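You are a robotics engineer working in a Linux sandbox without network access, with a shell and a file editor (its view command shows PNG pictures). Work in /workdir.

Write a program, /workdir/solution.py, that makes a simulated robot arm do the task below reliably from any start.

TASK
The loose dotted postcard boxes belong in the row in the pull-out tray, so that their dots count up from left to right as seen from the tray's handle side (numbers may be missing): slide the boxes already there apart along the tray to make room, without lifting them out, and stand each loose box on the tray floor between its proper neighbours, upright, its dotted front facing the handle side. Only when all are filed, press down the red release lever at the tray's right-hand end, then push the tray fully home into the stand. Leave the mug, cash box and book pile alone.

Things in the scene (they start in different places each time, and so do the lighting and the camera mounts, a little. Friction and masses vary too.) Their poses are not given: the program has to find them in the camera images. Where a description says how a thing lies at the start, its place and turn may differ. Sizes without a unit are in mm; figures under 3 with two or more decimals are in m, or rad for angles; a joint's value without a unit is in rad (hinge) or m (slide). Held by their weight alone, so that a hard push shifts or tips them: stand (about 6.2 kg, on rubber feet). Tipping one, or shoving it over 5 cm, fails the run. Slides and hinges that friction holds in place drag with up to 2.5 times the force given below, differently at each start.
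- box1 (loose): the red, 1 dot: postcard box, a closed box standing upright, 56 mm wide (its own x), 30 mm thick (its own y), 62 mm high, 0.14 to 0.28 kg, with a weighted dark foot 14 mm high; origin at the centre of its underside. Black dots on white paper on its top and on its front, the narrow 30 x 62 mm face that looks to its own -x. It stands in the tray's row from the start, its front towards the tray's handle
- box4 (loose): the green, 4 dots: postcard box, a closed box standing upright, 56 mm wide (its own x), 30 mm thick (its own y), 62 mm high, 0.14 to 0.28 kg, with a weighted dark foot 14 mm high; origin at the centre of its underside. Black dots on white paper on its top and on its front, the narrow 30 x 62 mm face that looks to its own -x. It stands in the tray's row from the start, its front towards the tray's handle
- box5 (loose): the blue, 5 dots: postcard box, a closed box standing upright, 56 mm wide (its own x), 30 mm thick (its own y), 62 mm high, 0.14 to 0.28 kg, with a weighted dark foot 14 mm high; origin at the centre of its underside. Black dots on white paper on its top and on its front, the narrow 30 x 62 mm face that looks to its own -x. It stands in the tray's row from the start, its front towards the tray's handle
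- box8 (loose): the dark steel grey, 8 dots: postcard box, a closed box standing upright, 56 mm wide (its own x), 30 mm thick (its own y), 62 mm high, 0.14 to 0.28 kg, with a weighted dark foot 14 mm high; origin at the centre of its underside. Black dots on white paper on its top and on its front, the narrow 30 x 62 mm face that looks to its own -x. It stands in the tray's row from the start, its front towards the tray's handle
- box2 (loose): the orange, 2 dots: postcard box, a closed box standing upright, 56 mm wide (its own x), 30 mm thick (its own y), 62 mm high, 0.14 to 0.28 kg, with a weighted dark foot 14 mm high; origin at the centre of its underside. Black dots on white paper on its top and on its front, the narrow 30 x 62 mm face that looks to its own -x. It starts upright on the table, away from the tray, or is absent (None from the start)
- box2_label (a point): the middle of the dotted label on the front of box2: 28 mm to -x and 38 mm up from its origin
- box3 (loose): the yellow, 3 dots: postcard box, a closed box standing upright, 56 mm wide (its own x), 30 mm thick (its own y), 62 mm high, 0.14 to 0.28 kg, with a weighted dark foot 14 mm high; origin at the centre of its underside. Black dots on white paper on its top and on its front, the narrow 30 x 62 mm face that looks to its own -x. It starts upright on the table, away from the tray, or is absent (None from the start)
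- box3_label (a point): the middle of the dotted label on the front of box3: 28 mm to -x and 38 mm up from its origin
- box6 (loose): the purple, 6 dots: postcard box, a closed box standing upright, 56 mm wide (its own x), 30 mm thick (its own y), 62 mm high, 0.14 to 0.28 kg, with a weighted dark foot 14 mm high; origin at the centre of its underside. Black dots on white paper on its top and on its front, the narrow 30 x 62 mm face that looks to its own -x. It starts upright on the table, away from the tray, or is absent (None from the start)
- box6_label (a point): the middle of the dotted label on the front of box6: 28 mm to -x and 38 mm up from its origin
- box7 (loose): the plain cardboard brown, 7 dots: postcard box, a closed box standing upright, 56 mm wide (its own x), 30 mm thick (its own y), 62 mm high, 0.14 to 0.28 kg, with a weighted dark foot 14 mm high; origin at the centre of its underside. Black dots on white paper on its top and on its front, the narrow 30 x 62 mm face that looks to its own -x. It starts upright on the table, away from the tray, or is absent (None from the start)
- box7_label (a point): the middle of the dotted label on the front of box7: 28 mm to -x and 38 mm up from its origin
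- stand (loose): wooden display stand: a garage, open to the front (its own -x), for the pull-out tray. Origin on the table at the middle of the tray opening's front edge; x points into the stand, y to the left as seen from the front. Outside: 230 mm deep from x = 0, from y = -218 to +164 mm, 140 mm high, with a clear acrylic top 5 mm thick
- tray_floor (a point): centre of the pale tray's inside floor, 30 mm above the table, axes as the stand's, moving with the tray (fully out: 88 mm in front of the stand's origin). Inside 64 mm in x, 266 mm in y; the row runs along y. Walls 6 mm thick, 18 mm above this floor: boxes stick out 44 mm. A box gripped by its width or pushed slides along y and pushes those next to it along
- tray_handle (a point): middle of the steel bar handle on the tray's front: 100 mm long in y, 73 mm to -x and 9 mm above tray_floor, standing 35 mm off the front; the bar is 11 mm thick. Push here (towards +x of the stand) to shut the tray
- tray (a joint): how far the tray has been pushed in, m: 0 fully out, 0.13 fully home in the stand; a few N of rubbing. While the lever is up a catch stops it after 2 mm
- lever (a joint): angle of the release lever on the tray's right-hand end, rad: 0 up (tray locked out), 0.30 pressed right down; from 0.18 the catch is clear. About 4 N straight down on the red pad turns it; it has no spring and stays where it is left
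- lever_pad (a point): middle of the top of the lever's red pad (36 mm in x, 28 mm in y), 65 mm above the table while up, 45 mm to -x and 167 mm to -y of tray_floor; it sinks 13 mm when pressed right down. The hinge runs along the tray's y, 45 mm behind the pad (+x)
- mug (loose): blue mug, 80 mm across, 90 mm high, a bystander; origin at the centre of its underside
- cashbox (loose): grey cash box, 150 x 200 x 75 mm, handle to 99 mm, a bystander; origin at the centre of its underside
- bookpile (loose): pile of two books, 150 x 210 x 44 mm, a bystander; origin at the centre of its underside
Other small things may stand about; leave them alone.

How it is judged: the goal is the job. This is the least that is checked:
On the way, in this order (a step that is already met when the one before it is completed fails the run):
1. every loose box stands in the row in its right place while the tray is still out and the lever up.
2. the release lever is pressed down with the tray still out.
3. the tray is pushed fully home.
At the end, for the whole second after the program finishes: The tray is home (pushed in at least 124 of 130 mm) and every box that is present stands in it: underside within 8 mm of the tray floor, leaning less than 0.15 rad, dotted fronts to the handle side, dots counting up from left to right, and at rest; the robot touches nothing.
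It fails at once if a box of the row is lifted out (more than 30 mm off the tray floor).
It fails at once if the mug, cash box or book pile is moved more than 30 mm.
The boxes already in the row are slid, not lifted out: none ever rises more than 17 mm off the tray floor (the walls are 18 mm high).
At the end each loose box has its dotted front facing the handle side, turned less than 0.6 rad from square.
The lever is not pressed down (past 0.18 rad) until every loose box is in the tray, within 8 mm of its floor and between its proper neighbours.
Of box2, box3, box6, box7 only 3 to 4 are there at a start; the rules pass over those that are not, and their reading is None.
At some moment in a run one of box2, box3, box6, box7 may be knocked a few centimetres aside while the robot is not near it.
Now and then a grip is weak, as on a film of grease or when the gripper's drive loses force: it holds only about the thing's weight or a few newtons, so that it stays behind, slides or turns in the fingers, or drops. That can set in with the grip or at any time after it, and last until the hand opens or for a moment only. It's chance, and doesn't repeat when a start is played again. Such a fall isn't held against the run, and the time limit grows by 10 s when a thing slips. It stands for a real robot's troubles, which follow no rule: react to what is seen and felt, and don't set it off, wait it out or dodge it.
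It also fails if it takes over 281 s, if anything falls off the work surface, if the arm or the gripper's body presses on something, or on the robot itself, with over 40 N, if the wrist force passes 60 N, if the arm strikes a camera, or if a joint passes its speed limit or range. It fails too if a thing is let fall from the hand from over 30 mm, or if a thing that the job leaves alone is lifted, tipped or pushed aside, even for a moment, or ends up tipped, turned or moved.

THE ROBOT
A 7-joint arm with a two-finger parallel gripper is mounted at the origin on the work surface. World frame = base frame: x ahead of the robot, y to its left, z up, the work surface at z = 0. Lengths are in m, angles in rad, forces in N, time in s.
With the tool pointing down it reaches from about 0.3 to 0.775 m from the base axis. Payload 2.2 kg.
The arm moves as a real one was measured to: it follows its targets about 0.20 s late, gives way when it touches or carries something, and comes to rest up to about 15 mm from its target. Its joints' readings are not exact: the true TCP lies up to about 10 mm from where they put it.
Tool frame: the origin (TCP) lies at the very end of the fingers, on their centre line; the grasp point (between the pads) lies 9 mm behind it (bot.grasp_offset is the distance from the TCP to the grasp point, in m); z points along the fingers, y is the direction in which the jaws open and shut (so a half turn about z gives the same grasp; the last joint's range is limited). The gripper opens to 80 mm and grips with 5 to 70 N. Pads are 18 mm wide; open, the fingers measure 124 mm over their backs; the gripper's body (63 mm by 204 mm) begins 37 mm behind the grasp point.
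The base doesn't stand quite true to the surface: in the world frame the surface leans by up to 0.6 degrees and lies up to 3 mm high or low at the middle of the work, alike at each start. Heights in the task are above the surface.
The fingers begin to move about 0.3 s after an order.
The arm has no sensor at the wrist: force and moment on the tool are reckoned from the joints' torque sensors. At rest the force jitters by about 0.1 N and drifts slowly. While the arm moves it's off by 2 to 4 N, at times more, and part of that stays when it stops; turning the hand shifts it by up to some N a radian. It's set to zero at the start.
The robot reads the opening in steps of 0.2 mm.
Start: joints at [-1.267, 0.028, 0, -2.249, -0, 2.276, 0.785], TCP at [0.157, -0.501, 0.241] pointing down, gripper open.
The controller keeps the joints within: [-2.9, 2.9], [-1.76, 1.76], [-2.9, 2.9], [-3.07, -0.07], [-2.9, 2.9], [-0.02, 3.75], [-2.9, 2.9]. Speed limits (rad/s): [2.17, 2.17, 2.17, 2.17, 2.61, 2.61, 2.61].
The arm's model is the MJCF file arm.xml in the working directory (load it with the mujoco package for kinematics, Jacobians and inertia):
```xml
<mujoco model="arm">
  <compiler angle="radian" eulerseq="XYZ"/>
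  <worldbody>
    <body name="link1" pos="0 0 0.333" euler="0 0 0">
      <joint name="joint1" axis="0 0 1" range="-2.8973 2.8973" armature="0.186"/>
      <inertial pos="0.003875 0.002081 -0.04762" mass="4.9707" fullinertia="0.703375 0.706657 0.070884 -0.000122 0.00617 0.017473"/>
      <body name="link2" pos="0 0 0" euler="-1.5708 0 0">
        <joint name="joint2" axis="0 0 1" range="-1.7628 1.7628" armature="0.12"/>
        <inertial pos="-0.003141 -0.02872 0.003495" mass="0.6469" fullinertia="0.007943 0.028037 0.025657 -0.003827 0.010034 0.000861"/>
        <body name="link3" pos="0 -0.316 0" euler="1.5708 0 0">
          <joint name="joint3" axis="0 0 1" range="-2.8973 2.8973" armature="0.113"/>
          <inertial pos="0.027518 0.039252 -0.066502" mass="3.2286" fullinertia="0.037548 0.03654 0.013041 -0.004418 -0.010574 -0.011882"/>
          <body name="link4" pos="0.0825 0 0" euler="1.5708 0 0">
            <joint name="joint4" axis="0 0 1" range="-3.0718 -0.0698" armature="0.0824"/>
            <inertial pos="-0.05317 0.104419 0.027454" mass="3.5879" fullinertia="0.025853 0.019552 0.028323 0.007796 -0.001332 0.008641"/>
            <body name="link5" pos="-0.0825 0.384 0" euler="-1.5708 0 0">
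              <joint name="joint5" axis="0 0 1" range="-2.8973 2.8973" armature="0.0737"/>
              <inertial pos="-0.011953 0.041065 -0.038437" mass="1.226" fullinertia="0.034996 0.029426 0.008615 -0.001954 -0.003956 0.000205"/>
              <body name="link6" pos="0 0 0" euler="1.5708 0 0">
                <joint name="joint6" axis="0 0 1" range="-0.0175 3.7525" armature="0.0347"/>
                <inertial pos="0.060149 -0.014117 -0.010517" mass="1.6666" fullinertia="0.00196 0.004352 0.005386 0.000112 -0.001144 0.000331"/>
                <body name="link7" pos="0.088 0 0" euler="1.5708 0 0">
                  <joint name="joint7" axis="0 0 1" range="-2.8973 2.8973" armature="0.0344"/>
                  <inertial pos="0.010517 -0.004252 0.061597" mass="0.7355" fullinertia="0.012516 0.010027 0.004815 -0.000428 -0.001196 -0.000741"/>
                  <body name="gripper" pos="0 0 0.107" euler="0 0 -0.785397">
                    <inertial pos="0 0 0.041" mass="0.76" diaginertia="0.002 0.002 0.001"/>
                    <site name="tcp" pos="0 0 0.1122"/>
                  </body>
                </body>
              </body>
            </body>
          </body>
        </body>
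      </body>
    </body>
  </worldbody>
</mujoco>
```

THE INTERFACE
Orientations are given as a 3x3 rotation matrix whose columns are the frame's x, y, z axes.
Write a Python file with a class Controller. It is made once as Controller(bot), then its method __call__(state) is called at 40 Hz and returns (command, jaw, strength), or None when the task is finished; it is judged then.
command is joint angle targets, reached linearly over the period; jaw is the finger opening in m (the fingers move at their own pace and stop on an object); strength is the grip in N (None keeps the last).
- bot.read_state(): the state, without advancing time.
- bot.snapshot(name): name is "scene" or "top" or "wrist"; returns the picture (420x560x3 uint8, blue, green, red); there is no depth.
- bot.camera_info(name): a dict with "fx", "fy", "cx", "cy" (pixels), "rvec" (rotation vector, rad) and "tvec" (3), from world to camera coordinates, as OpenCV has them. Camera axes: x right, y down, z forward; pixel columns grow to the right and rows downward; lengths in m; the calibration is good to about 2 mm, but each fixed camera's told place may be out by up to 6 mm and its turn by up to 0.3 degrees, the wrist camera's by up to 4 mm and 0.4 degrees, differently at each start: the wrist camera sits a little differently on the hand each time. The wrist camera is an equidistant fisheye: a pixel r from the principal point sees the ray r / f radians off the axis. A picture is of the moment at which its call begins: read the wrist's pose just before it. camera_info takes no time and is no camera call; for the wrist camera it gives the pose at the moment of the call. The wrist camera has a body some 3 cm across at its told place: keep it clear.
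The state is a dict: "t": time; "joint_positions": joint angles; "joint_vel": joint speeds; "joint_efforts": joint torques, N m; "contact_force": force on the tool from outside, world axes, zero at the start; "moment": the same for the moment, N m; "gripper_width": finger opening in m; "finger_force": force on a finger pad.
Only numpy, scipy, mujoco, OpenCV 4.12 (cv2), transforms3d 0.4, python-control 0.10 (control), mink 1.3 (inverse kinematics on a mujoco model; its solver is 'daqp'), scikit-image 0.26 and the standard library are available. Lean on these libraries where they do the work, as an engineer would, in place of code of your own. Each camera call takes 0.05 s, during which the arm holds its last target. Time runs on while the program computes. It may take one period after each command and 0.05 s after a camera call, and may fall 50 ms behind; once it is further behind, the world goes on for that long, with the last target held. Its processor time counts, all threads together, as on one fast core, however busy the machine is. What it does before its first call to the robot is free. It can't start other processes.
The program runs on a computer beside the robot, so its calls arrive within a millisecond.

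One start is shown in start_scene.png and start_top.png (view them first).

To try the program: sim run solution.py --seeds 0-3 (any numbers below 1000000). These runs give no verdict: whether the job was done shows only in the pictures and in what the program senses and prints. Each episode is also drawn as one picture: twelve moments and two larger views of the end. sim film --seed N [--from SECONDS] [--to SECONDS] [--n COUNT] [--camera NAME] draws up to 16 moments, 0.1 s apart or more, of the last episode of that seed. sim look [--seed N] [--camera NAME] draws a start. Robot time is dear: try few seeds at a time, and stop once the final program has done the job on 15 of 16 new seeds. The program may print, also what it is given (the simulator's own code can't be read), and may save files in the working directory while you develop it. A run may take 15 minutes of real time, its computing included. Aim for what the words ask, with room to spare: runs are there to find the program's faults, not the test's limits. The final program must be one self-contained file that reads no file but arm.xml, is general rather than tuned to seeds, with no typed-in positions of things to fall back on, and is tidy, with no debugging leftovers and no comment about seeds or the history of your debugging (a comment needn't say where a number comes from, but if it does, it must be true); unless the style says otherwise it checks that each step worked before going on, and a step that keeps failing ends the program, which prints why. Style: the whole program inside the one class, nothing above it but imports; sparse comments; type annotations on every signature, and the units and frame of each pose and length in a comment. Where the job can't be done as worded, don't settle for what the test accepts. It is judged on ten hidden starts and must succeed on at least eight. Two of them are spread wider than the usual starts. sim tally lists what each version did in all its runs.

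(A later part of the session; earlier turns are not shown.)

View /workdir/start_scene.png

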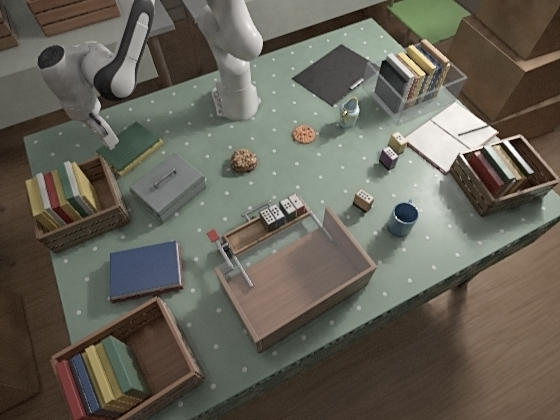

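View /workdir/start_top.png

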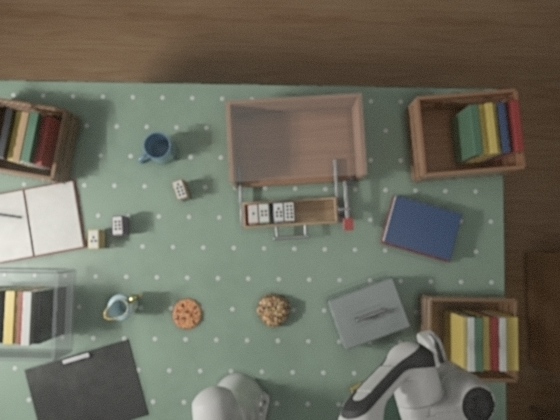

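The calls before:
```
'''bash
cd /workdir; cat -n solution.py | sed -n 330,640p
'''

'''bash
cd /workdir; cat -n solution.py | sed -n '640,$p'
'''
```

```text
   330	        self.hand = self.kinematics(self.state["joint_positions"])
   331	        return view
   332	
   333	    def project(self, points: np.ndarray) -> np.ndarray:
   334	        """Fisheye pixels of points (m, camera frame)."""
   335	        radial = np.hypot(points[..., 0], points[..., 1])[..., None] + 1e-12
   336	        return self.centre + self.focal * points[..., :2] * np.arctan2(radial, points[..., 2:]) / radial
   337	
   338	    def rays(self, pixels: np.ndarray) -> np.ndarray:
   339	        """Sight lines through pixels, camera frame, scaled to z = 1."""
   340	        flat = (pixels - self.centre) / self.focal
   341	        off_axis = np.linalg.norm(flat, axis=-1, keepdims=True) + 1e-12
   342	        return np.concatenate([flat * np.tan(off_axis) / off_axis, np.ones_like(off_axis)], -1)
   343	
   344	    @staticmethod
   345	    def sample(channel: np.ndarray, pixels: np.ndarray) -> np.ndarray:
   346	        return map_coordinates(channel, [pixels[..., 1], pixels[..., 0]], order=1, cval=np.nan)
   347	
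   348	    @staticmethod
   349	    def whiteness(image: np.ndarray) -> np.ndarray:
   350	        blue, green, red = cv2.split(image.astype(np.float32))
   351	        low, high = cv2.min(cv2.min(blue, green), red), cv2.max(cv2.max(blue, green), red)
   352	        return cv2.GaussianBlur(low - 0.7 * (high - low), (0, 0), 0.6)
   353	
   354	    @staticmethod
   355	    def redness(image: np.ndarray) -> np.ndarray:
   356	        _, green, red = cv2.split(cv2.GaussianBlur(image.astype(np.float32), (0, 0), 0.8))
   357	        return (red - green) / (red + green + 20)
   358	
   359	    @staticmethod
   360	    def edge(start: Sequence[float], end: Sequence[float], outward: Sequence[float], count: int) -> np.ndarray:
   361	        """Rows of point (m), tangent and direction from bright to dark along a straight edge."""
   362	        along = np.subtract(end, start) / np.linalg.norm(np.subtract(end, start))
   363	        return np.hstack([np.linspace(start, end, count), np.tile(np.r_[along, outward], (count, 1))])
   364	
   365	    def outline(self, centre: Sequence[float], half: Sequence[float], counts: tuple[int, int]) -> np.ndarray:
   366	        """Edges of a bright level rectangle; centre and half sizes in m."""
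   367	        x, y = np.array([half[0], 0, 0]), np.array([0, half[1], 0])
   368	        return np.vstack([self.edge(centre + side - 0.85 * along, centre + side + 0.85 * along,
   369	                                    side / np.linalg.norm(side), count)
   370	                          for side, along, count in ((x, y, counts[1]), (-x, y, counts[1]),
   371	                                                     (y, x, counts[0]), (-y, x, counts[0]))])
   372	
   373	    def fit(self, channel: np.ndarray, pose: np.ndarray, edges: np.ndarray, free: Sequence[int],
   374	            reaches: Sequence[float], contrast: float) -> tuple[np.ndarray, float]:
   375	        """Shifts a pose (camera frame) along or about its free axes until its edges lie on the picture's.
   376	
   377	        Reaches are in pixels. Also returns the share of the edge points in view that agree.
   378	        """
   379	        points, scale = edges[:, :3], np.repeat([0.001, 0.02], 3)[list(free)]
   380	
   381	        def shifted(step: np.ndarray) -> np.ndarray:
   382	            twist = np.zeros(6)
   383	            twist[list(free)] = step * scale
   384	            return pose @ self.pose(twist[:3], twist[3:])
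   385	
   386	        def misfit(step: np.ndarray) -> np.ndarray:
   387	            return np.sum((self.project(self.apply(shifted(step), points[good])) - found[good]) * normal[good], 1)
   388	
   389	        agree = 0.0
   390	        for reach in reaches:
   391	            pixels = self.project(self.apply(pose, points))
   392	            along, out = (self.project(self.apply(pose, points + 1e-4 * edges[:, k:k + 3])) - pixels for k in (3, 6))
   393	            normal = along[:, ::-1] * (1, -1) / np.linalg.norm(along, axis=1, keepdims=True)
   394	            normal *= np.sign(np.sum(normal * out, 1, keepdims=True))
   395	            offsets = np.arange(-reach - 1, reach + 1.01, 0.5)
   396	            profile = self.sample(channel, pixels[:, None] + offsets[:, None] * normal[:, None])
   397	            in_view = np.isfinite(profile).all(axis=1)
   398	            fall = np.nan_to_num(profile[:, :-2] - profile[:, 2:])
   399	            best = fall[:, 1:-1].argmax(axis=1) + 1
   400	            left, peak, right = (fall[np.arange(len(fall)), best + k] for k in (-1, 0, 1))
   401	            fine = np.clip(0.5 * (right - left) / np.maximum(2 * peak - left - right, 1e-9), -1, 1)
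   402	            found = pixels + (offsets[best + 1] + 0.5 * fine - self.BLOOM)[:, None] * normal
   403	            good = in_view & (peak > contrast)
   404	            if good.sum() < 8:
   405	                return pose, 0.0
   406	            result = least_squares(misfit, np.zeros(len(free)), loss="cauchy", f_scale=0.15 * reach + 0.2,
   407	                                   ftol=1e-3, max_nfev=10)
   408	            pose, agree = shifted(result.x), np.exp(-result.fun ** 2).sum() / in_view.sum()
   409	        return pose, float(agree)
   410	
   411	    def calibrate(self, views: Sequence[View]) -> None:
   412	        """Corrects the camera's place on the hand from where it sees the open finger pads."""
   413	        shade = -np.mean([np.log(cv2.GaussianBlur(view.image.min(axis=2) + 10.0, (0, 0), 0.6)) for view in views], axis=0)
   414	        edges = []
   415	        for side in (-1, 1):
   416	            # Pad edges in m, tool frame: the tip, the far upper edge and the seam with the finger.
   417	            y = side * (self.state["gripper_width"] / 2 + np.array([0.001, 0.003, 0.005, 0.008, 0.0092]))
   418	            edges += [self.edge((0.009, y[1], -0.0029), (0.009, y[3], -0.0029), (0, 0, 1), 6),
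   419	                      self.edge((-0.008, y[0], -0.0173), (-0.008, y[2], -0.0173), (-1, 0, 0), 6),
   420	                      self.edge((0.009, y[4], -0.005), (0.009, y[4], -0.015), (0, side, 0), 12)]
   421	        edges = np.vstack(edges)
   422	        told = np.linalg.inv(self.mount)
   423	        shifts = np.array(list(itertools.product(np.linspace(-0.005, 0.005, 15), repeat=3)))
   424	        inner, outer = (self.sample(shade, self.project(self.apply(told, edges[:, :3] + k * edges[:, 6:] + shifts[:, None])))
   425	                        for k in (-0.0008, 0.0008))
   426	        shift = shifts[np.clip(np.nan_to_num(inner - outer), -0.4, 0.4).sum(axis=1).argmax()]
   427	        seen, agree = self.fit(shade, told @ self.pose(shift), edges, (0, 1, 2), (3, 2), 0.04)
   428	        if agree > 0.6:
   429	            self.mount = np.linalg.inv(seen)
   430	        else:
   431	            self.say("finger pads not made out; using the camera's told place")
   432	
   433	    def dots(self, number: int) -> np.ndarray:
   434	        """Dot centres, m from the middle of the top label: pairs, then any odd one towards the back."""
   435	        rows = (number + 1) // 2
   436	        return self.DOT_PITCH * [(k // 2 - (rows - 1) / 2, 0 if k == number - 1 and number % 2 else k % 2 - 0.5)
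   437	                                 for k in range(number)]
   438	
   439	    def pattern(self, number: int) -> np.ndarray:
   440	        """Brightness over the grid on a box's top: dark dots, white paper, a darker rim."""
   441	        to_dot = np.linalg.norm(self.grid[:, None] - self.dots(number), axis=2).min(axis=1) - self.DOT_RADIUS
   442	        to_rim = (self.LABEL / 2 - np.abs(self.grid)).min(axis=1)
   443	        return np.tanh(to_dot / 0.001) + 0.7 * np.tanh(to_rim / 0.001)
   444	
   445	    @staticmethod
   446	    def likeness(values: np.ndarray, patterns: np.ndarray) -> np.ndarray:
   447	        """Correlation of sampled brightness with each pattern."""
   448	        if not values.std() > 2:
   449	            return np.zeros(len(patterns))
   450	        return np.corrcoef(values, patterns)[0, 1:]
   451	
   452	    def fit_label(self, white: np.ndarray, number: int, box: np.ndarray, reaches: Sequence[float],
   453	                  free: Sequence[int] = range(6)) -> tuple[np.ndarray, float]:
   454	        """Refines a box pose (camera frame) on the border and dots of its top label."""
   455	        turn = np.arange(8) * np.pi / 4
   456	        spokes = np.c_[np.cos(turn), np.sin(turn), 0 * turn]
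   457	        edges = [self.outline(np.zeros(3), self.LABEL / 2, (14, 10))]
   458	        edges += [np.hstack([np.r_[dot, 0] + self.DOT_RADIUS * spokes, np.roll(spokes, 2, 0), -spokes])
   459	                  for dot in self.dots(number)]
   460	        label, agree = self.fit(white, self.raised_along(box, self.BOX[2]), np.vstack(edges), free, reaches, 3.0)
   461	        return self.raised_along(label, -self.BOX[2]), agree
   462	
   463	    def raised_along(self, pose: np.ndarray, height: float) -> np.ndarray:
   464	        return pose @ self.pose((0, 0, height))
   465	
   466	    def quadrilaterals(self, white: np.ndarray) -> Generator[np.ndarray, None, None]:
   467	        """Corners (camera frame, z = 1) of bright four-sided patches with holes in them."""
   468	        for level in np.geomspace(40, 235, 20):
   469	            contours, tree = cv2.findContours((white > level).astype(np.uint8), cv2.RETR_CCOMP, cv2.CHAIN_APPROX_SIMPLE)
   470	            for i in np.flatnonzero(tree[0, :, 2] >= 0) if contours else ():
   471	                if not 250 < cv2.contourArea(contours[i]) < 25000:
   472	                    continue
   473	                flat = self.rays(contours[i][:, 0].astype(float))[:, :2].astype(np.float32)
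   474	                hull = cv2.convexHull(flat)
   475	                if len(hull) < 4 or cv2.contourArea(flat) < 0.75 * cv2.contourArea(hull):
   476	                    continue
   477	                corners = cv2.approxPolyN(hull * 1000, 4).reshape(-1, 2) / 1000
   478	                if len(corners) == 4 and cv2.contourArea(hull) > 0.88 * cv2.contourArea(corners):
   479	                    yield corners[::-1] if cv2.contourArea(corners, True) > 0 else corners
   480	
   481	    def read_labels(self, white: np.ndarray) -> list[tuple[int, np.ndarray]]:
   482	        """Number and corners (camera frame, z = 1) of each patch that looks like a top label."""
   483	        grid = np.c_[self.grid, np.ones(len(self.grid))]
   484	        readings = []
   485	        for quadrilateral in self.quadrilaterals(white):
   486	            for turn in range(4):
   487	                corners = np.roll(quadrilateral, turn, 0)
   488	                rays = grid @ cv2.getPerspectiveTransform(self.CORNERS.astype(np.float32), corners).T
   489	                scores = self.likeness(self.sample(white, self.project(rays / rays[:, 2:])), self.patterns)
   490	                readings.append((scores.max(), int(scores.argmax()) + 1, corners))
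   491	        labels = []
   492	        for score, number, corners in sorted(readings, key=operator.itemgetter(0), reverse=True):
   493	            middle = corners.mean(axis=0).tolist()
   494	            if score > 0.7 and all(cv2.pointPolygonTest(other, middle, False) < 0 for _, other in labels):
   495	                labels.append((number, corners))
   496	        return labels
   497	
   498	    def first_guesses(self, corners: np.ndarray, camera: np.ndarray) -> list[np.ndarray]:
   499	        """Label poses (camera frame) from its corners: the level one, then the two free solutions."""
   500	        rays = np.c_[corners, np.ones(4)] @ camera[:3, :3].T
   501	        (scale, offset), *_ = np.linalg.lstsq(np.c_[self.CORNERS @ (1, 1j), np.ones(4)], -rays[:, :2] @ (1, 1j) / rays[:, 2])
   502	        level = self.pose(camera[:3, 3] + np.array([offset.real, offset.imag, -1]) / abs(scale), (0, 0, np.angle(scale)))
   503	        _, turns, places, _ = cv2.solvePnPGeneric(np.c_[self.CORNERS, np.zeros(4)], corners.astype(float), np.eye(3), None,
   504	                                                  flags=cv2.SOLVEPNP_IPPE)
   505	        free = [self.pose(tvec.ravel(), rvec.ravel()) for rvec, tvec in zip(turns, places)]
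   506	        return [np.linalg.inv(camera) @ level] + [label for label in free if np.isfinite(label).all()]
   507	
   508	    def detect(self, view: View) -> dict[int, np.ndarray]:
   509	        """World poses, by number, of the standing boxes whose top label is in full view."""
   510	        white, camera = self.whiteness(view.image), view.hand @ self.mount
   511	        found, quality = {}, {}
   512	        for number, corners in self.read_labels(white):
   513	            for i, label in enumerate(self.first_guesses(corners, camera)):
   514	                box, agree = self.fit_label(white, number, self.raised_along(label, -self.BOX[2]), (2, 1.5, 1.5),
   515	                                            range(6) if i else (0, 1, 2, 5))
   516	                # An upright box is preferred wherever it explains the picture about as well as a leaning one.
   517	                merit = agree + (0 if i else 0.25 * np.linalg.norm(label[:3, 3]))
   518	                box = camera @ box
   519	                if agree > 0.72 and merit > quality.get(number, 0) and box[2, 2] > 0.75 and box[2, 3] > -0.02:
   520	                    found[number], quality[number] = box, merit
   521	        return {n: self.orient(n, box, white, camera) for n, box in found.items()}
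   522	
   523	    def detect_fallen(self, view: View, number: int) -> np.ndarray | None:
   524	        """World pose of a box lying on a broad side, from its colour and dark foot; the front is not known."""
   525	        camera, cell, table = view.hand @ self.mount, 0.0015, self.tray[2, 3] + self.TABLE
   526	        ground = np.stack(np.mgrid[-0.2:0.2:cell, -0.2:0.2:cell, 0:1], -1)[:, :, 0] + (*camera[:2, 3], table + self.BOX[1])
   527	        pixels = self.project(self.apply(np.linalg.inv(camera), ground)).astype(np.float32)
   528	        plan = cv2.remap(view.image, pixels, None, cv2.INTER_LINEAR, borderValue=(128, 128, 128))
   529	        hue, saturation, value = cv2.split(cv2.cvtColor(plan.astype(np.float32), cv2.COLOR_BGR2HSV))
   530	        coloured = (np.abs(hue - self.HUES[number]) < 22) & (saturation > 0.2)
   531	        dark = ~coloured & (value < 0.5 * np.median(value)) & ~self.cloth(plan)
   532	        for n in set(self.boxes) - {number}:
   533	            coloured &= np.linalg.norm(ground[..., :2] - self.boxes[n][:2, 3], axis=2) > 0.03
   534	        offsets = np.stack(np.mgrid[-36:37, -36:37], -1) @ (cell, cell * 1j)
   535	        best, found = 1.3, None
   536	        for heading in np.arange(0, 2 * np.pi, 0.06):
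   537	            local = offsets * np.exp(-1j * heading)
   538	            up, aside = local.real + self.BOX[2] / 2, np.abs(local.imag) - self.BOX[0] / 2  # m, box frame
   539	            face = (aside < 0) & (self.FOOT < up) & (up < self.BOX[2])
   540	            foot = (aside < 0) & (0 < up) & (up <= self.FOOT)
   541	            border = (aside < 0.008) & (0 < up) & (up < self.BOX[2] + 0.008) & ~face
   542	            score = (cv2.filter2D(coloured.astype(np.float32), -1, face / face.sum() - border / border.sum())
   543	                     + cv2.filter2D(dark.astype(np.float32), -1, 0.7 * foot / foot.sum()))
   544	            if score.max() > best:
   545	                best, middle = score.max(), ground.reshape(-1, 3)[score.argmax()] - (0, 0, self.BOX[1] / 2)
   546	                side = np.sign(np.sin(heading - np.arctan2(middle[1], middle[0])))
   547	                lying = self.pose(middle, (0, 0, heading - side * np.pi / 2)) @ self.pose(turn=(-side * np.pi / 2, 0, 0))
   548	                found = self.raised_along(lying, -self.BOX[2] / 2)
   549	        return found
   550	
   551	    def fallen(self, number: int) -> bool:
   552	        return bool(self.boxes[number][2, 2] < 0.3)
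   553	
   554	    def orient(self, number: int, box: np.ndarray, white: np.ndarray, camera: np.ndarray) -> np.ndarray:
   555	        """Settles which end is the front where the top label looks the same both ways round."""
   556	        if number % 2 and number > 1:
   557	            self.facing.add(number)
   558	            return box
   559	        options = [box, box @ self.pose(turn=(0, 0, np.pi))]
   560	        keep = np.all(np.abs(self.grid) < (0.0195, 0.0105), axis=1)
   561	        along, across = self.grid[keep].T
   562	        face = np.c_[np.full(len(along), -self.BOX[0] / 2), across, 0.038 - 0.96 * along]  # front label, m, box frame
   563	        for option in options:
   564	            seen = np.linalg.inv(camera) @ option
   565	            if seen[:3, 0] @ seen[:3, 3] < self.BOX[0] / 2 + 0.15 * np.linalg.norm(seen[:3, 3]):
   566	                continue
   567	            for dy, dz in itertools.product((0, -0.002, 0.002), (0, -0.003, 0.003)):
   568	                values = self.sample(white, self.project(self.apply(seen, face + (0, dy, dz))))
   569	                if self.likeness(values, self.patterns[:, keep])[number - 1] > 0.7:
   570	                    self.facing.add(number)
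   571	                    return option
   572	        forward = self.boxes[number][:3, 0] if number in self.boxes else box[:3, 3]
   573	        return options[int(box[:3, 0] @ forward < 0)]
   574	
   575	    def look(self) -> Generator[None, None, dict[int, np.ndarray]]:
   576	        yield from self.settle(0.002, 0.5)
   577	        self.view = self.snap()
   578	        seen = self.detect(self.view)
   579	        self.boxes.update(seen)
   580	        yield
   581	        return seen
   582	
   583	    def fit_tray(self, free: Sequence[int], shifts: Sequence[float] = (0,)) -> bool:
   584	        """Refines the tray's pose in the last view on its wooden rim and the posts of its handle.
   585	
   586	        The fit is started from each of the shifts (m along the tray's y).
   587	        """
   588	        edges = [self.outline(np.array([0, 0, self.RIM]), self.INSIDE + self.WALL, (8, 40))]
   589	        for post, side in itertools.product((-0.043, 0.043), (-1, 1)):  # m, tray frame
   590	            y, z = post + 0.0035 * side, self.HANDLE[2]
   591	            edges.append(self.edge((-0.046, y, z), (-0.064, y, z), (0, side, 0), 8))
   592	        camera, warmth = self.view.hand @ self.mount, np.minimum(self.redness(self.view.image), 0.1)
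   593	        fits = [self.fit(warmth, np.linalg.inv(camera) @ self.tray @ self.pose((0, shift, 0)), np.vstack(edges), free,
   594	                         (10, 4, 2), 0.01) for shift in shifts]
   595	        tray, agree = max(fits, key=operator.itemgetter(1))
   596	        if agree > 0.3:
   597	            self.tray = camera @ tray
   598	        return agree > 0.3
   599	
   600	    def doubt(self, points: np.ndarray) -> float:
   601	        """Share of points (m, world frame) that no picture of the first sweep showed to be empty space."""
   602	        free = np.zeros(len(points), bool)
   603	        for camera, bare in self.bare_table:
   604	            free |= self.sample(bare, self.project(self.apply(np.linalg.inv(camera), points))) > 0.5
   605	        return float(np.mean(~free & (points[:, 2] < 0.092)))
   606	
   607	    @staticmethod
   608	    def cloth(image: np.ndarray) -> np.ndarray:
   609	        """Mask of the green of the tablecloth."""
   610	        blue, green, red = cv2.split(cv2.blur(image.astype(np.float32), (3, 3)))
   611	        return green > 1.06 * np.maximum(blue, red) + 1
   612	
   613	    def red_pads(self, view: View) -> list[np.ndarray]:
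   614	        """Centres (m, tray frame) of red patches of the lever pad's size, taken to be at its height."""
   615	        camera = self.in_tray(view.hand @ self.mount)
   616	        contours, _ = cv2.findContours((self.redness(view.image) > 0.27).astype(np.uint8), cv2.RETR_EXTERNAL,
   617	                                       cv2.CHAIN_APPROX_SIMPLE)
   618	        pads = []
   619	        for contour in contours:
   620	            rays = self.rays(contour[:, 0].astype(float)) @ camera[:3, :3].T
   621	            flat = (camera[:3, 3] + rays * (self.PAD[2] - camera[2, 3]) / rays[:, 2:])[:, :2].astype(np.float32)
   622	            if 0.0006 < cv2.contourArea(flat) < 0.0016:
   623	                pads.append(np.array(cv2.minAreaRect(flat)[0]))
   624	        return pads
   625	
   626	    # ---- The job
   627	
   628	    def sweep(self, radius: float, bearings: Sequence[float]) -> Generator[None, None, list[View]]:
   629	        """Pictures from high up, the TCP at a radius (m) and bearings (rad) from the base."""
   630	        views = []
   631	        for bearing in bearings:
   632	            yield from self.travel(self.pose(turn=(0, 0, bearing)) @ self.down((radius, 0, 0.30), 0, 0.3))
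   633	            yield from self.settle(0.003, 0.3)
   634	            views.append(self.snap())
   635	        return views
   636	
   637	    def note_new_boxes(self, views: Sequence[View]) -> None:
   638	        """Takes each box not known so far from the picture that shows it nearest."""
   639	        nearest = dict.fromkeys(self.boxes, 0.0)
   640	        for view in views:
```

```text
   640	        for view in views:
   641	            for n, box in self.detect(view).items():
   642	                distance = np.linalg.norm(box[:3, 3] - view.hand[:3, 3])
   643	                if box[2, 2] > 0.9 and distance < nearest.get(n, np.inf):
   644	                    nearest[n], self.boxes[n] = distance, box
   645	
   646	    def survey(self) -> Generator:
   647	        """Sweeps the camera over the arm's reach and finds the boxes and the tray."""
   648	        views = yield from self.sweep(0.50, (-0.45, 0.0, 0.45, 0.85))
   649	        self.calibrate(views)
   650	        self.note_new_boxes(views)
   651	        for radius, bearings in ((0.60, (0.7, 0.35, -0.1)), (0.42, (-0.3, 0.25, 0.7))):
   652	            if len(self.boxes) < (8 if radius > 0.5 else 7):
   653	                more = yield from self.sweep(radius, bearings)
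   654	                self.note_new_boxes(more)
   655	                views += more
   656	        for view in views:
   657	            bare = cv2.morphologyEx(self.cloth(view.image).astype(np.float32), cv2.MORPH_CLOSE, np.ones((15, 15)))
   658	            self.bare_table.append((view.hand @ self.mount, bare))
   659	        row = [n for n in self.ROW if n in self.boxes]
   660	        if len(row) < 2:
   661	            raise self.Failure("the row of boxes was not found")
   662	        left = self.boxes[row[0]][:3, 3] - self.boxes[row[-1]][:3, 3]
   663	        self.tray = self.pose(np.mean([self.boxes[n][:3, 3] for n in row], axis=0), (0, 0, np.arctan2(-left[0], left[1])))
   664	        pads = [pad for view in views for pad in self.red_pads(view) if abs(pad[0] - self.PAD[0]) < 0.035 and -0.3 < pad[1] < -0.06]
   665	        if not pads:
   666	            raise self.Failure("the lever was not found")
   667	        self.tray = self.tray @ self.pose((0, np.median(pads, axis=0)[1] - self.PAD[1], 0))
   668	        yield from self.inspect()
   669	        loose = [n for n in self.LOOSE if n in self.boxes]
   670	        self.say(f"loose boxes: {loose}")
   671	        if len(loose) < 3:
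   672	            raise self.Failure("fewer than three loose boxes were found")
   673	
   674	    def inspect(self) -> Generator:
   675	        """Looks down on the whole tray and measures it and its boxes afresh."""
   676	        expected = {n for n in self.boxes if self.stands_in_tray(n)} | set(self.ROW)
   677	        for y in (0.04, 0.02, 0.065, -0.02):
   678	            yield from self.travel(self.tray @ self.down((-0.005, y, 0.20), np.pi / 2, self.LEAN))
   679	            seen = yield from self.look()
   680	            tops = [self.top(n)[2, 3] for n in self.ROW if n in seen]
   681	            if len(tops) < 3:
   682	                continue
   683	            self.tray = self.at_height(self.tray, np.median(tops) - self.BOX[2])
   684	            if not self.fit_tray((0, 1, 5), (0,) if self.layout else (-0.008, 0, 0.008)):
   685	                continue
   686	            self.layout.update({n: self.in_tray(self.top(n))[1, 3] for n in seen})
   687	            expected -= set(seen)
   688	            if not expected:
   689	                return
   690	        if expected & set(self.ROW):
   691	            raise self.Failure("the tray and its row could not be made out")
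   692	        for n in expected:
   693	            yield from self.find(n)
   694	            self.layout[n] = self.in_tray(self.top(n))[1, 3]
   695	
   696	    def top(self, number: int) -> np.ndarray:
   697	        return self.raised_along(self.boxes[number], self.BOX[2])
   698	
   699	    def stands_in_tray(self, number: int) -> bool:
   700	        top = self.in_tray(self.top(number))
   701	        inside = np.all(np.abs(top[:3, 3] - (0, 0, self.BOX[2])) < (0.010, 0.128, 0.009))
   702	        return bool(inside and top[2, 2] > np.cos(0.14) and abs(self.yaw(top)) < 0.45)
   703	
   704	    def filed(self) -> list[int]:
   705	        """The boxes that stand in the tray between their proper neighbours, in order."""
   706	        row = list(self.ROW)
   707	        for n in self.LOOSE:
   708	            if n in self.layout and self.stands_in_tray(n):
   709	                if all((self.layout[m] > self.layout[n]) == (m < n) for m in row):
   710	                    row.append(n)
   711	        return sorted(row)
   712	
   713	    def plan_grip(self, number: int) -> tuple[np.ndarray, float]:
   714	        """The plainest tool pose and opening (m) for taking a box by its width with room around the hand."""
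   715	        top, depth, rolls = self.top(number), self.DEPTH, (0, -0.2, 0.2)
   716	        leans, skews = (0, 0.14, 0.27, 0.36), (0, -0.15, 0.15, -0.3, 0.3)
   717	        if self.fallen(number):
   718	            depth, leans, skews, rolls = 0.026, (0,), (0,), -np.sign(top[2, 1]) * np.array([0.9, 1.1, np.pi / 2])
   719	        elif top[2, 2] > np.cos(0.1):
   720	            top = self.levelled(top)
   721	        options = [(2 * lean + 2.5 * abs(skew) + 5 * abs(roll) + 20 * (0.078 - opening), lean, skew, roll, opening)
   722	                   for lean, skew, roll, opening in itertools.product(leans, skews, rolls, (0.078, 0.068))
   723	                   if opening > self.BOX[0] + 0.009 + 0.03 * (lean + abs(skew))]
   724	        best = None
   725	        for _, lean, skew, roll, opening in sorted(options):
   726	            hand = top @ self.pose((0.004 * lean, 0, -depth), (roll, 0, 0)) @ self.down((0, 0, 0), np.pi / 2 + skew, lean)
   727	            if abs(self.wrist_turn(hand)) > 2.7:
   728	                hand = hand @ self.pose(turn=(0, 0, np.pi))
   729	            hand = hand @ self.pose((-0.002, 0, 0))  # keeps the label in the camera's view
   730	            room = min(self.clearance(self.raised(hand, up), opening, number) for up in (0, 0.015))
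   731	            room = min(room, 0.006, self.STRETCH - 0.008 - self.stretch(self.at_height(hand, self.TRAVEL)),
   732	                       self.STRETCH - 0.008 - self.stretch(hand))
   733	            room -= 0.05 * self.doubt(self.apply(hand, self.hull))
   734	            if best is None or room > best[0] + 0.001:
   735	                best = room, hand, opening
   736	            if room > 0.005:
   737	                break
   738	        return best[1], best[2]
   739	
   740	    def grip(self, number: int, strength: float) -> Generator[None, None, bool]:
   741	        """Closes the fingers on a box, after a close look at where it stands now."""
   742	        for _ in range(0 if self.fallen(number) else 3):
   743	            hand, self.jaw = self.plan_grip(number)
   744	            hover = self.raised(hand, 0.05 if hand[2, 3] > 0.06 else 0.065)
   745	            if np.linalg.norm(hover[:2, 3] - self.goal[:2, 3]) > 0.03:
   746	                yield from self.travel(self.at_height(hover, max(self.TRAVEL, hover[2, 3])))
   747	            yield from self.move(hover)
   748	            before = self.boxes[number]
   749	            if number not in (yield from self.look()):
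   750	                return False
   751	            change = np.linalg.inv(before) @ self.boxes[number]
   752	            if np.linalg.norm(change[:2, 3]) < 0.015 and abs(self.yaw(change)) < 0.25:
   753	                break
   754	        hand, self.jaw = self.plan_grip(number)
   755	        if self.fallen(number):
   756	            yield from self.travel(self.at_height(hand, self.TRAVEL))
   757	        arrived = yield from self.move(self.raised(hand, 0.03), 0.12, limit=12)
   758	        yield from self.settle(0.002, 0.5)
   759	        if not (arrived and (yield from self.move(hand, 0.06, limit=9))):
   760	            self.say(f"the hand met something on its way to box {number}")
   761	            return False
   762	        yield from self.settle()
   763	        self.strength = strength
   764	        yield from self.set_jaw(0.04)
   765	        self.held = np.linalg.inv(self.hand) @ self.boxes[number]
   766	        return not self.empty()
   767	
   768	    def empty(self) -> bool:
   769	        return self.state["gripper_width"] < self.BOX[0] - 0.005
   770	
   771	    def holding(self) -> bool:
   772	        return not self.empty() and self.raised_along(self.held, self.BOX[2])[2, 3] < 0.002
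   773	
   774	    def track_held(self, view: View, number: int) -> np.ndarray | None:
   775	        """Pose of the gripped box in the tool frame, followed from the last known one, if it can be."""
   776	        box, agree = self.fit_label(self.whiteness(view.image), number, np.linalg.inv(self.mount) @ self.held, (10, 4, 1.5))
   777	        return self.mount @ box if agree > 0.55 else None
   778	
   779	    def measure_held(self, number: int) -> Generator[None, None, bool]:
   780	        """Measures how the box sits in the fingers; False if it cannot be seen there."""
   781	        self.boxes[number] = self.hand @ self.held
   782	        seen = yield from self.look()
   783	        held = np.linalg.inv(self.view.hand) @ seen[number] if number in seen else self.track_held(self.view, number)
   784	        if held is None or self.empty():
   785	            return False
   786	        self.held, self.boxes[number] = held, self.view.hand @ held
   787	        return self.holding()
   788	
   789	    def slip_watch(self, number: int) -> Callable[[], bool]:
   790	        """A test, to be called each period, of whether the gripped box has shifted in the fingers."""
   791	        ticks = itertools.count(1)
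   792	
   793	        def slipped() -> bool:
   794	            if self.empty() or next(ticks) % 5:
   795	                return self.empty()
   796	            held = self.track_held(self.snap(), number)
   797	            if held is None:
   798	                return True
   799	            change = np.linalg.inv(self.raised_along(self.held, self.BOX[2])) @ self.raised_along(held, self.BOX[2])
   800	            return abs(change[1, 3]) > 0.003 or abs(change[1, 2]) > 0.15
   801	
   802	        return slipped
   803	
   804	    def release(self) -> Generator:
   805	        self.load = 0.0
   806	        yield from self.set_jaw(0.078)
   807	        yield from self.move(self.raised(self.goal, 0.04), 0.12)
   808	
   809	    def slide(self, number: int, way: float) -> Generator:
   810	        """Slides a box of the row, and those in its path, by way (m) along the tray's y."""
   811	        self.say(f"sliding box {number} by {1000 * way:+.0f} mm")
   812	        gone = 0.0
   813	        if (yield from self.grip(number, 30)) and (yield from self.measure_held(number)):
   814	            gone = yield from self.push(np.sign(way) * self.tray[:3, 1], abs(way), 0.06, 12, self.slip_watch(number))
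   815	        if gone < abs(way) - 0.005:
   816	            self.say(f"box {number} slipped or stuck after {1000 * gone:.0f} mm")
   817	        yield from self.release()
   818	        yield from self.inspect()
   819	
   820	    def neighbours(self, number: int) -> tuple[int, int]:
   821	        row = self.filed()
   822	        return max(n for n in row if n < number), min(n for n in row if n > number)
   823	
   824	    def gap(self, number: int) -> float:
   825	        """Free length (m) between a box's proper neighbours."""
   826	        left, right = self.neighbours(number)
   827	        return self.layout[left] - self.layout[right] - self.BOX[1] - self.overhang(left) - self.overhang(right)
   828	
   829	    def overhang(self, number: int) -> float:
   830	        """How much further (m) a box reaches along the row for standing askew."""
   831	        return abs(self.in_tray(self.boxes[number])[1, 0]) * self.BOX[0] / 2
   832	
   833	    def make_room(self, number: int) -> Generator:
   834	        """Packs the boxes on either side of a gap towards the tray's ends until all that belong in it will fit."""
   835	        for _ in range(5):
   836	            row, (left, right) = self.filed(), self.neighbours(number)
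   837	            spare = self.gap(number) - self.BOX[1] * sum(left < n < right for n in self.boxes)
   838	            end = self.INSIDE[1] - self.BOX[1] / 2 - 0.002
   839	            to_left = end - self.BOX[1] * row.index(left) - self.layout[left]
   840	            to_right = end - self.BOX[1] * row[::-1].index(right) + self.layout[right]
   841	            if spare > 0.015 or max(to_left, to_right) < 0.004:
   842	                break
   843	            yield from self.slide(left, to_left) if to_left > to_right else self.slide(right, -to_right)
   844	        if self.gap(number) < self.BOX[1] + 0.007:
   845	            raise self.Failure(f"no room could be made for box {number}")
   846	
   847	    def plan_entry(self, number: int) -> tuple[np.ndarray, float]:
   848	        """Tool pose that has the held box on the tray floor in its gap, and the hand's clearance there (m).
   849	
   850	        The box leans forward on its front bottom edge, just enough for the hand to clear the stand.
   851	        """
   852	        left, _ = self.neighbours(number)
   853	        _, y, z = self.in_tray(self.top(left))[:3, 3] - self.BOX
   854	        y -= self.overhang(left) + min(0.011, (self.gap(number) - self.BOX[1]) / 2)
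   855	        for lean in np.linspace(0, 0.24, 13):
   856	            edge = (0.004 + 0.004 * lean - self.INSIDE[0], y, z)
   857	            box = self.tray @ self.pose(edge, (0, -lean, 0)) @ self.pose((self.BOX[0] / 2, 0, 0))
   858	            hand = box @ np.linalg.inv(self.held)
   859	            room = self.clearance(hand, self.BOX[0], number)
   860	            if room > 0.007:
   861	                break
   862	        return hand, room
   863	
   864	    def carry(self, target: np.ndarray) -> Generator:
   865	        """Carries the held box to a tool pose round the front of the tray, so that it never passes over the row."""
   866	        (x0, y0, _), (x1, y1, z) = self.in_tray(self.goal)[:3, 3], self.in_tray(target)[:3, 3]
   867	        first, last = ((min(x, -0.05) if abs(y) > 0.2 else self.LANE, y, z) for x, y in ((x0, y0), (x1, y1)))
   868	        lane = np.array([first, (self.LANE - 0.04, np.clip((y0 + y1) / 2, -0.2, 0.2), z), last])
   869	        lane = self.apply(self.tray, lane)
   870	        lane[:, :2] *= np.maximum(1, 0.39 / np.linalg.norm(lane[:, :2], axis=1, keepdims=True))
   871	        via = lane if min(y0, y1) < 0.2 and abs(y0 - y1) > 0.04 else ()
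   872	        yield from self.move(target, 0.2, via, stop=self.empty)
   873	
   874	    def lift(self) -> Generator:
   875	        self.load = 2.0
   876	        height = max(self.TRAVEL, self.goal[2, 3])
   877	        yield from self.move(self.at_height(self.goal, height), 0.15, limit=35)
   878	
   879	    def insert(self, number: int) -> Generator[None, None, bool]:
   880	        """Lifts the gripped box and stands it in its gap; False if it is not there in the end."""
   881	        yield from self.lift()
   882	        if not (yield from self.measure_held(number)):
   883	            return False
   884	        hand, room = self.plan_entry(number)
   885	        if room < 0.003 or self.raised_along(self.held, self.BOX[2])[2, 3] > -0.007:
   886	            return False
   887	        hover = self.raised(hand, self.BOX[2] + 0.012)
   888	        yield from self.carry(self.levelled(hover @ self.held) @ np.linalg.inv(self.held))
   889	        yield from self.move(hover, stop=self.empty)
   890	        if not (yield from self.measure_held(number)):
   891	            return False
   892	        self.fit_tray((0,))
   893	        hand, room = self.plan_entry(number)
   894	        if room < 0.003:
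   895	            return False
   896	        yield from self.move(self.raised(hand, self.BOX[2] + 0.006), 0.1)
   897	        yield from self.settle()
   898	        yield from self.move(self.raised(hand, -0.001), 0.06, limit=10, stop=self.empty)
   899	        if not (yield from self.measure_held(number)):
   900	            return False
   901	        left, right = self.neighbours(number)
   902	        box, beside = self.in_tray(self.boxes[number]), self.in_tray(self.top(left))[:3, 3] - self.BOX
   903	        if box[2, 3] - abs(box[2, 0]) * self.BOX[0] / 2 - beside[2] > 0.0045:
   904	            return False
   905	        if any(number < n < right for n in self.boxes):
   906	            yield from self.push(self.tray[:3, 1], beside[1] - box[1, 3] - 0.001, 0.03, 10)
   907	        return True
   908	
   909	    def put_down(self, number: int, tilt: float = 0.0) -> Generator:
   910	        """Sets the held box on a clear part of the table, tilted (rad) about its x axis."""
   911	        self.say(f"setting box {number} down to take it afresh")
   912	        roll = -0.9 * np.sign(tilt) if abs(tilt) > 1 else -tilt
   913	        regrip = self.pose((0, 0, self.BOX[2] - self.DEPTH), (roll, 0, 0)) @ self.down((0, 0, 0), np.pi / 2)  # box frame
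   914	        options = []
   915	        for x, y in itertools.product(np.linspace(self.LANE, 0.01, 4), np.linspace(0.12, 0.47, 8)):  # m, tray frame
   916	            box = self.tray @ self.pose((x, y, self.TABLE + abs(np.sin(tilt)) * self.BOX[1] / 2), (tilt, 0, 0))
   917	            hand = box @ np.linalg.inv(self.held)
   918	            tools = hand, box @ regrip
   919	            room = min(self.clearance(tool, 0.08, number) for tool in tools)
   920	            around = box[:3, 3] + np.mgrid[-0.06:0.06:7j, -0.04:0.04:5j, 0.01:0.03:2j].reshape(3, -1).T
   921	            doubt = self.doubt(around) + 3 * sum(self.doubt(self.apply(tool, self.hull)) for tool in tools)
   922	            apart = min(np.linalg.norm(other[:2, 3] - box[:2, 3]) for n, other in self.boxes.items() if n != number)
   923	            detour = np.linalg.norm(box[:2, 3] - self.hand[:2, 3])
   924	            if 0.40 < np.linalg.norm(box[:2, 3]) < 0.72:
   925	                options.append((4 * min(room, 0.012) + min(apart, 0.09) - 0.03 * doubt - 0.02 * detour, hand))
   926	        hand = max(options, key=operator.itemgetter(0))[1]
   927	        yield from self.lift()
   928	        if not self.empty():
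   929	            yield from self.carry(self.at_height(hand, self.TRAVEL))
   930	        if not self.empty():
   931	            yield from self.move(self.raised(hand, 0.02), 0.1, limit=9, stop=self.empty)
   932	            yield from self.settle(0.002, 0.3)
   933	            yield from self.push(np.array([0, 0, -1.0]), 0.024, 0.025, 8, self.empty)
   934	        self.boxes[number] = self.hand @ self.held
   935	
   936	    def find(self, number: int) -> Generator:
   937	        """Looks for a box, standing or fallen, round where it was last known to be, then everywhere."""
   938	        self.say(f"looking for box {number}")
   939	        x, y = self.boxes[number][:2, 3]
   940	        near = [(np.hypot(x, y) + ahead, np.arctan2(y, x) + aside) for ahead, aside in ((0, 0), (0, -0.25), (0, 0.25))]
   941	        for radius, bearing in near + list(itertools.product((0.65, 0.45), (-0.4, 0.0, 0.4, 0.8))):
   942	            for _ in range(2):
   943	                above = self.down((max(radius - 0.03, 0.38), 0.018, 0.22), 0, 0.2)
   944	                yield from self.travel(self.pose(turn=(0, 0, bearing)) @ above)
   945	                if number in (yield from self.look()):
   946	                    return
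   947	                box = self.detect_fallen(self.view, number)
   948	                if box is None:
   949	                    break
   950	                x, y = self.raised_along(box, self.BOX[2] / 2)[:2, 3]
   951	                if np.linalg.norm((self.view.hand @ self.mount)[:2, 3] - (x, y)) < 0.05:
   952	                    self.boxes[number] = box
   953	                    return
   954	                radius, bearing = np.hypot(x, y) - 0.02, np.arctan2(y, x)
   955	        raise self.Failure(f"box {number} is nowhere to be seen")
   956	
   957	    def find_front(self, number: int) -> Generator:
   958	        """Looks at a box's two ends in turn until its front label has been seen."""
   959	        for offset in (-0.08, 0.11, -0.11):
   960	            if number in self.facing:
   961	                return
   962	            view = self.levelled(self.boxes[number]) @ self.down((offset, 0, 0), np.pi / 2)
   963	            yield from self.travel(self.at_height(view, self.TRAVEL))
   964	            if number not in (yield from self.look()):
   965	                yield from self.find(number)
   966	        if number not in self.facing:
   967	            raise self.Failure(f"the front of box {number} could not be told from its back")
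   968	
   969	    def file(self, number: int) -> Generator:
   970	        """One attempt at taking a box to its place or, if it has fallen over, at standing it up."""
   971	        if self.fallen(number):
   972	            self.say(f"standing box {number} up")
   973	            self.facing.discard(number)
   974	            side = np.sign(self.boxes[number][2, 1])
   975	            if (yield from self.grip(number, 60)):
   976	                # Let go a little tilted, it rights itself; if it had to be taken square on, it is only moved clear.
   977	                yield from self.put_down(number, side * (0.2 if self.held[2, 2] < -0.3 else np.pi / 2))
   978	        else:
   979	            self.say(f"filing box {number}")
   980	            yield from self.find_front(number)
   981	            if (yield from self.grip(number, 50)) and not (yield from self.insert(number)):
   982	                self.say(f"box {number} slipped or stuck")
   983	                if self.holding():
   984	                    yield from self.put_down(number)
   985	        yield from self.release()
   986	        if number not in (yield from self.look()):
   987	            yield from self.find(number)
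   988	        if self.in_tray(self.boxes[number])[2, 3] > self.TABLE / 3:
   989	            yield from self.inspect()
   990	
   991	    def press_lever(self) -> Generator:
   992	        self.say("pressing the lever")
   993	        self.jaw = 0.0
   994	        pad = self.PAD + (0, 0, self.in_tray(self.top(self.ROW[-1]))[2, 3] - self.BOX[2])  # m, tray frame
   995	        above = self.tray @ self.down(pad + (-0.006, -0.002, 0.012), np.pi / 2)
   996	        yield from self.travel(self.at_height(above, self.TRAVEL))
   997	        for force in (22, 28):
   998	            yield from self.move(above, 0.12, limit=35)
   999	            yield from self.settle()
  1000	            gone = yield from self.push(np.array([0, 0, -1.0]), 0.032, 0.02, force)
  1001	            sunk = pad[2] - self.in_tray(self.hand)[2, 3]
  1002	            self.say(f"the pad sank {1000 * sunk:.0f} mm")
  1003	            if sunk > 0.008 and gone < 0.031:
  1004	                return
  1005	        raise self.Failure("the lever would not go down")
  1006	
  1007	    def shut_tray(self, stroke: float) -> Generator[None, None, float]:
  1008	        """Pushes the handle with the side of the shut fingers; takes and returns how far in (m) the tray is."""
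  1009	        self.say("shutting the tray")
  1010	        touch = self.HANDLE + (-0.0135, 0, -0.010)  # TCP against the bar, m, tray frame
  1011	        start = self.apply(self.tray, touch + (stroke - 0.015, 0, 0))
  1012	        bearing = np.arctan2(start[1], start[0])
  1013	        # The camera faces away from the stand as far as the last joint allows.
  1014	        turn = min(np.pi + self.yaw(self.tray) - bearing, np.pi / 4 + 2.7)
  1015	        behind = self.pose(start, (0, 0, bearing)) @ self.down((0, 0, 0), turn, 0.16)
  1016	        yield from self.travel(self.at_height(behind, self.TRAVEL))
  1017	        if not (yield from self.move(behind, 0.1, limit=12)):
  1018	            raise self.Failure("the way down to the handle is blocked")
  1019	        yield from self.settle()
  1020	        yield from self.push(self.tray[:3, 0], self.STROKE - stroke + 0.027, 0.05, 22)
  1021	        stroke = self.in_tray(self.hand)[0, 3] - touch[0]
  1022	        self.say(f"the tray is {1000 * stroke:.0f} mm in")
  1023	        yield from self.move(self.pose(-0.03 * self.tray[:3, 0]) @ self.goal, 0.1, limit=40)
  1024	        yield from self.move(self.at_height(self.goal, self.TRAVEL), limit=40)
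  1025	        return stroke
  1026	
  1027	    def run(self) -> Generator:
  1028	        yield from self.survey()
  1029	        tries = dict.fromkeys(self.LOOSE, 0)
  1030	        while waiting := sorted(set(self.boxes) - set(self.filed())):
  1031	            number = waiting[0]
  1032	            tries[number] += 1
  1033	            if tries[number] > 5:
  1034	                raise self.Failure(f"box {number} could not be filed")
  1035	            yield from self.make_room(number)
  1036	            yield from self.file(number)
  1037	        stroke = 0.0
  1038	        for _ in range(3):
  1039	            if stroke < 0.01:
  1040	                yield from self.press_lever()
  1041	            stroke = yield from self.shut_tray(stroke)
  1042	            if stroke > self.STROKE - 0.005:
  1043	                return
  1044	        raise self.Failure("the tray would not go home")
```

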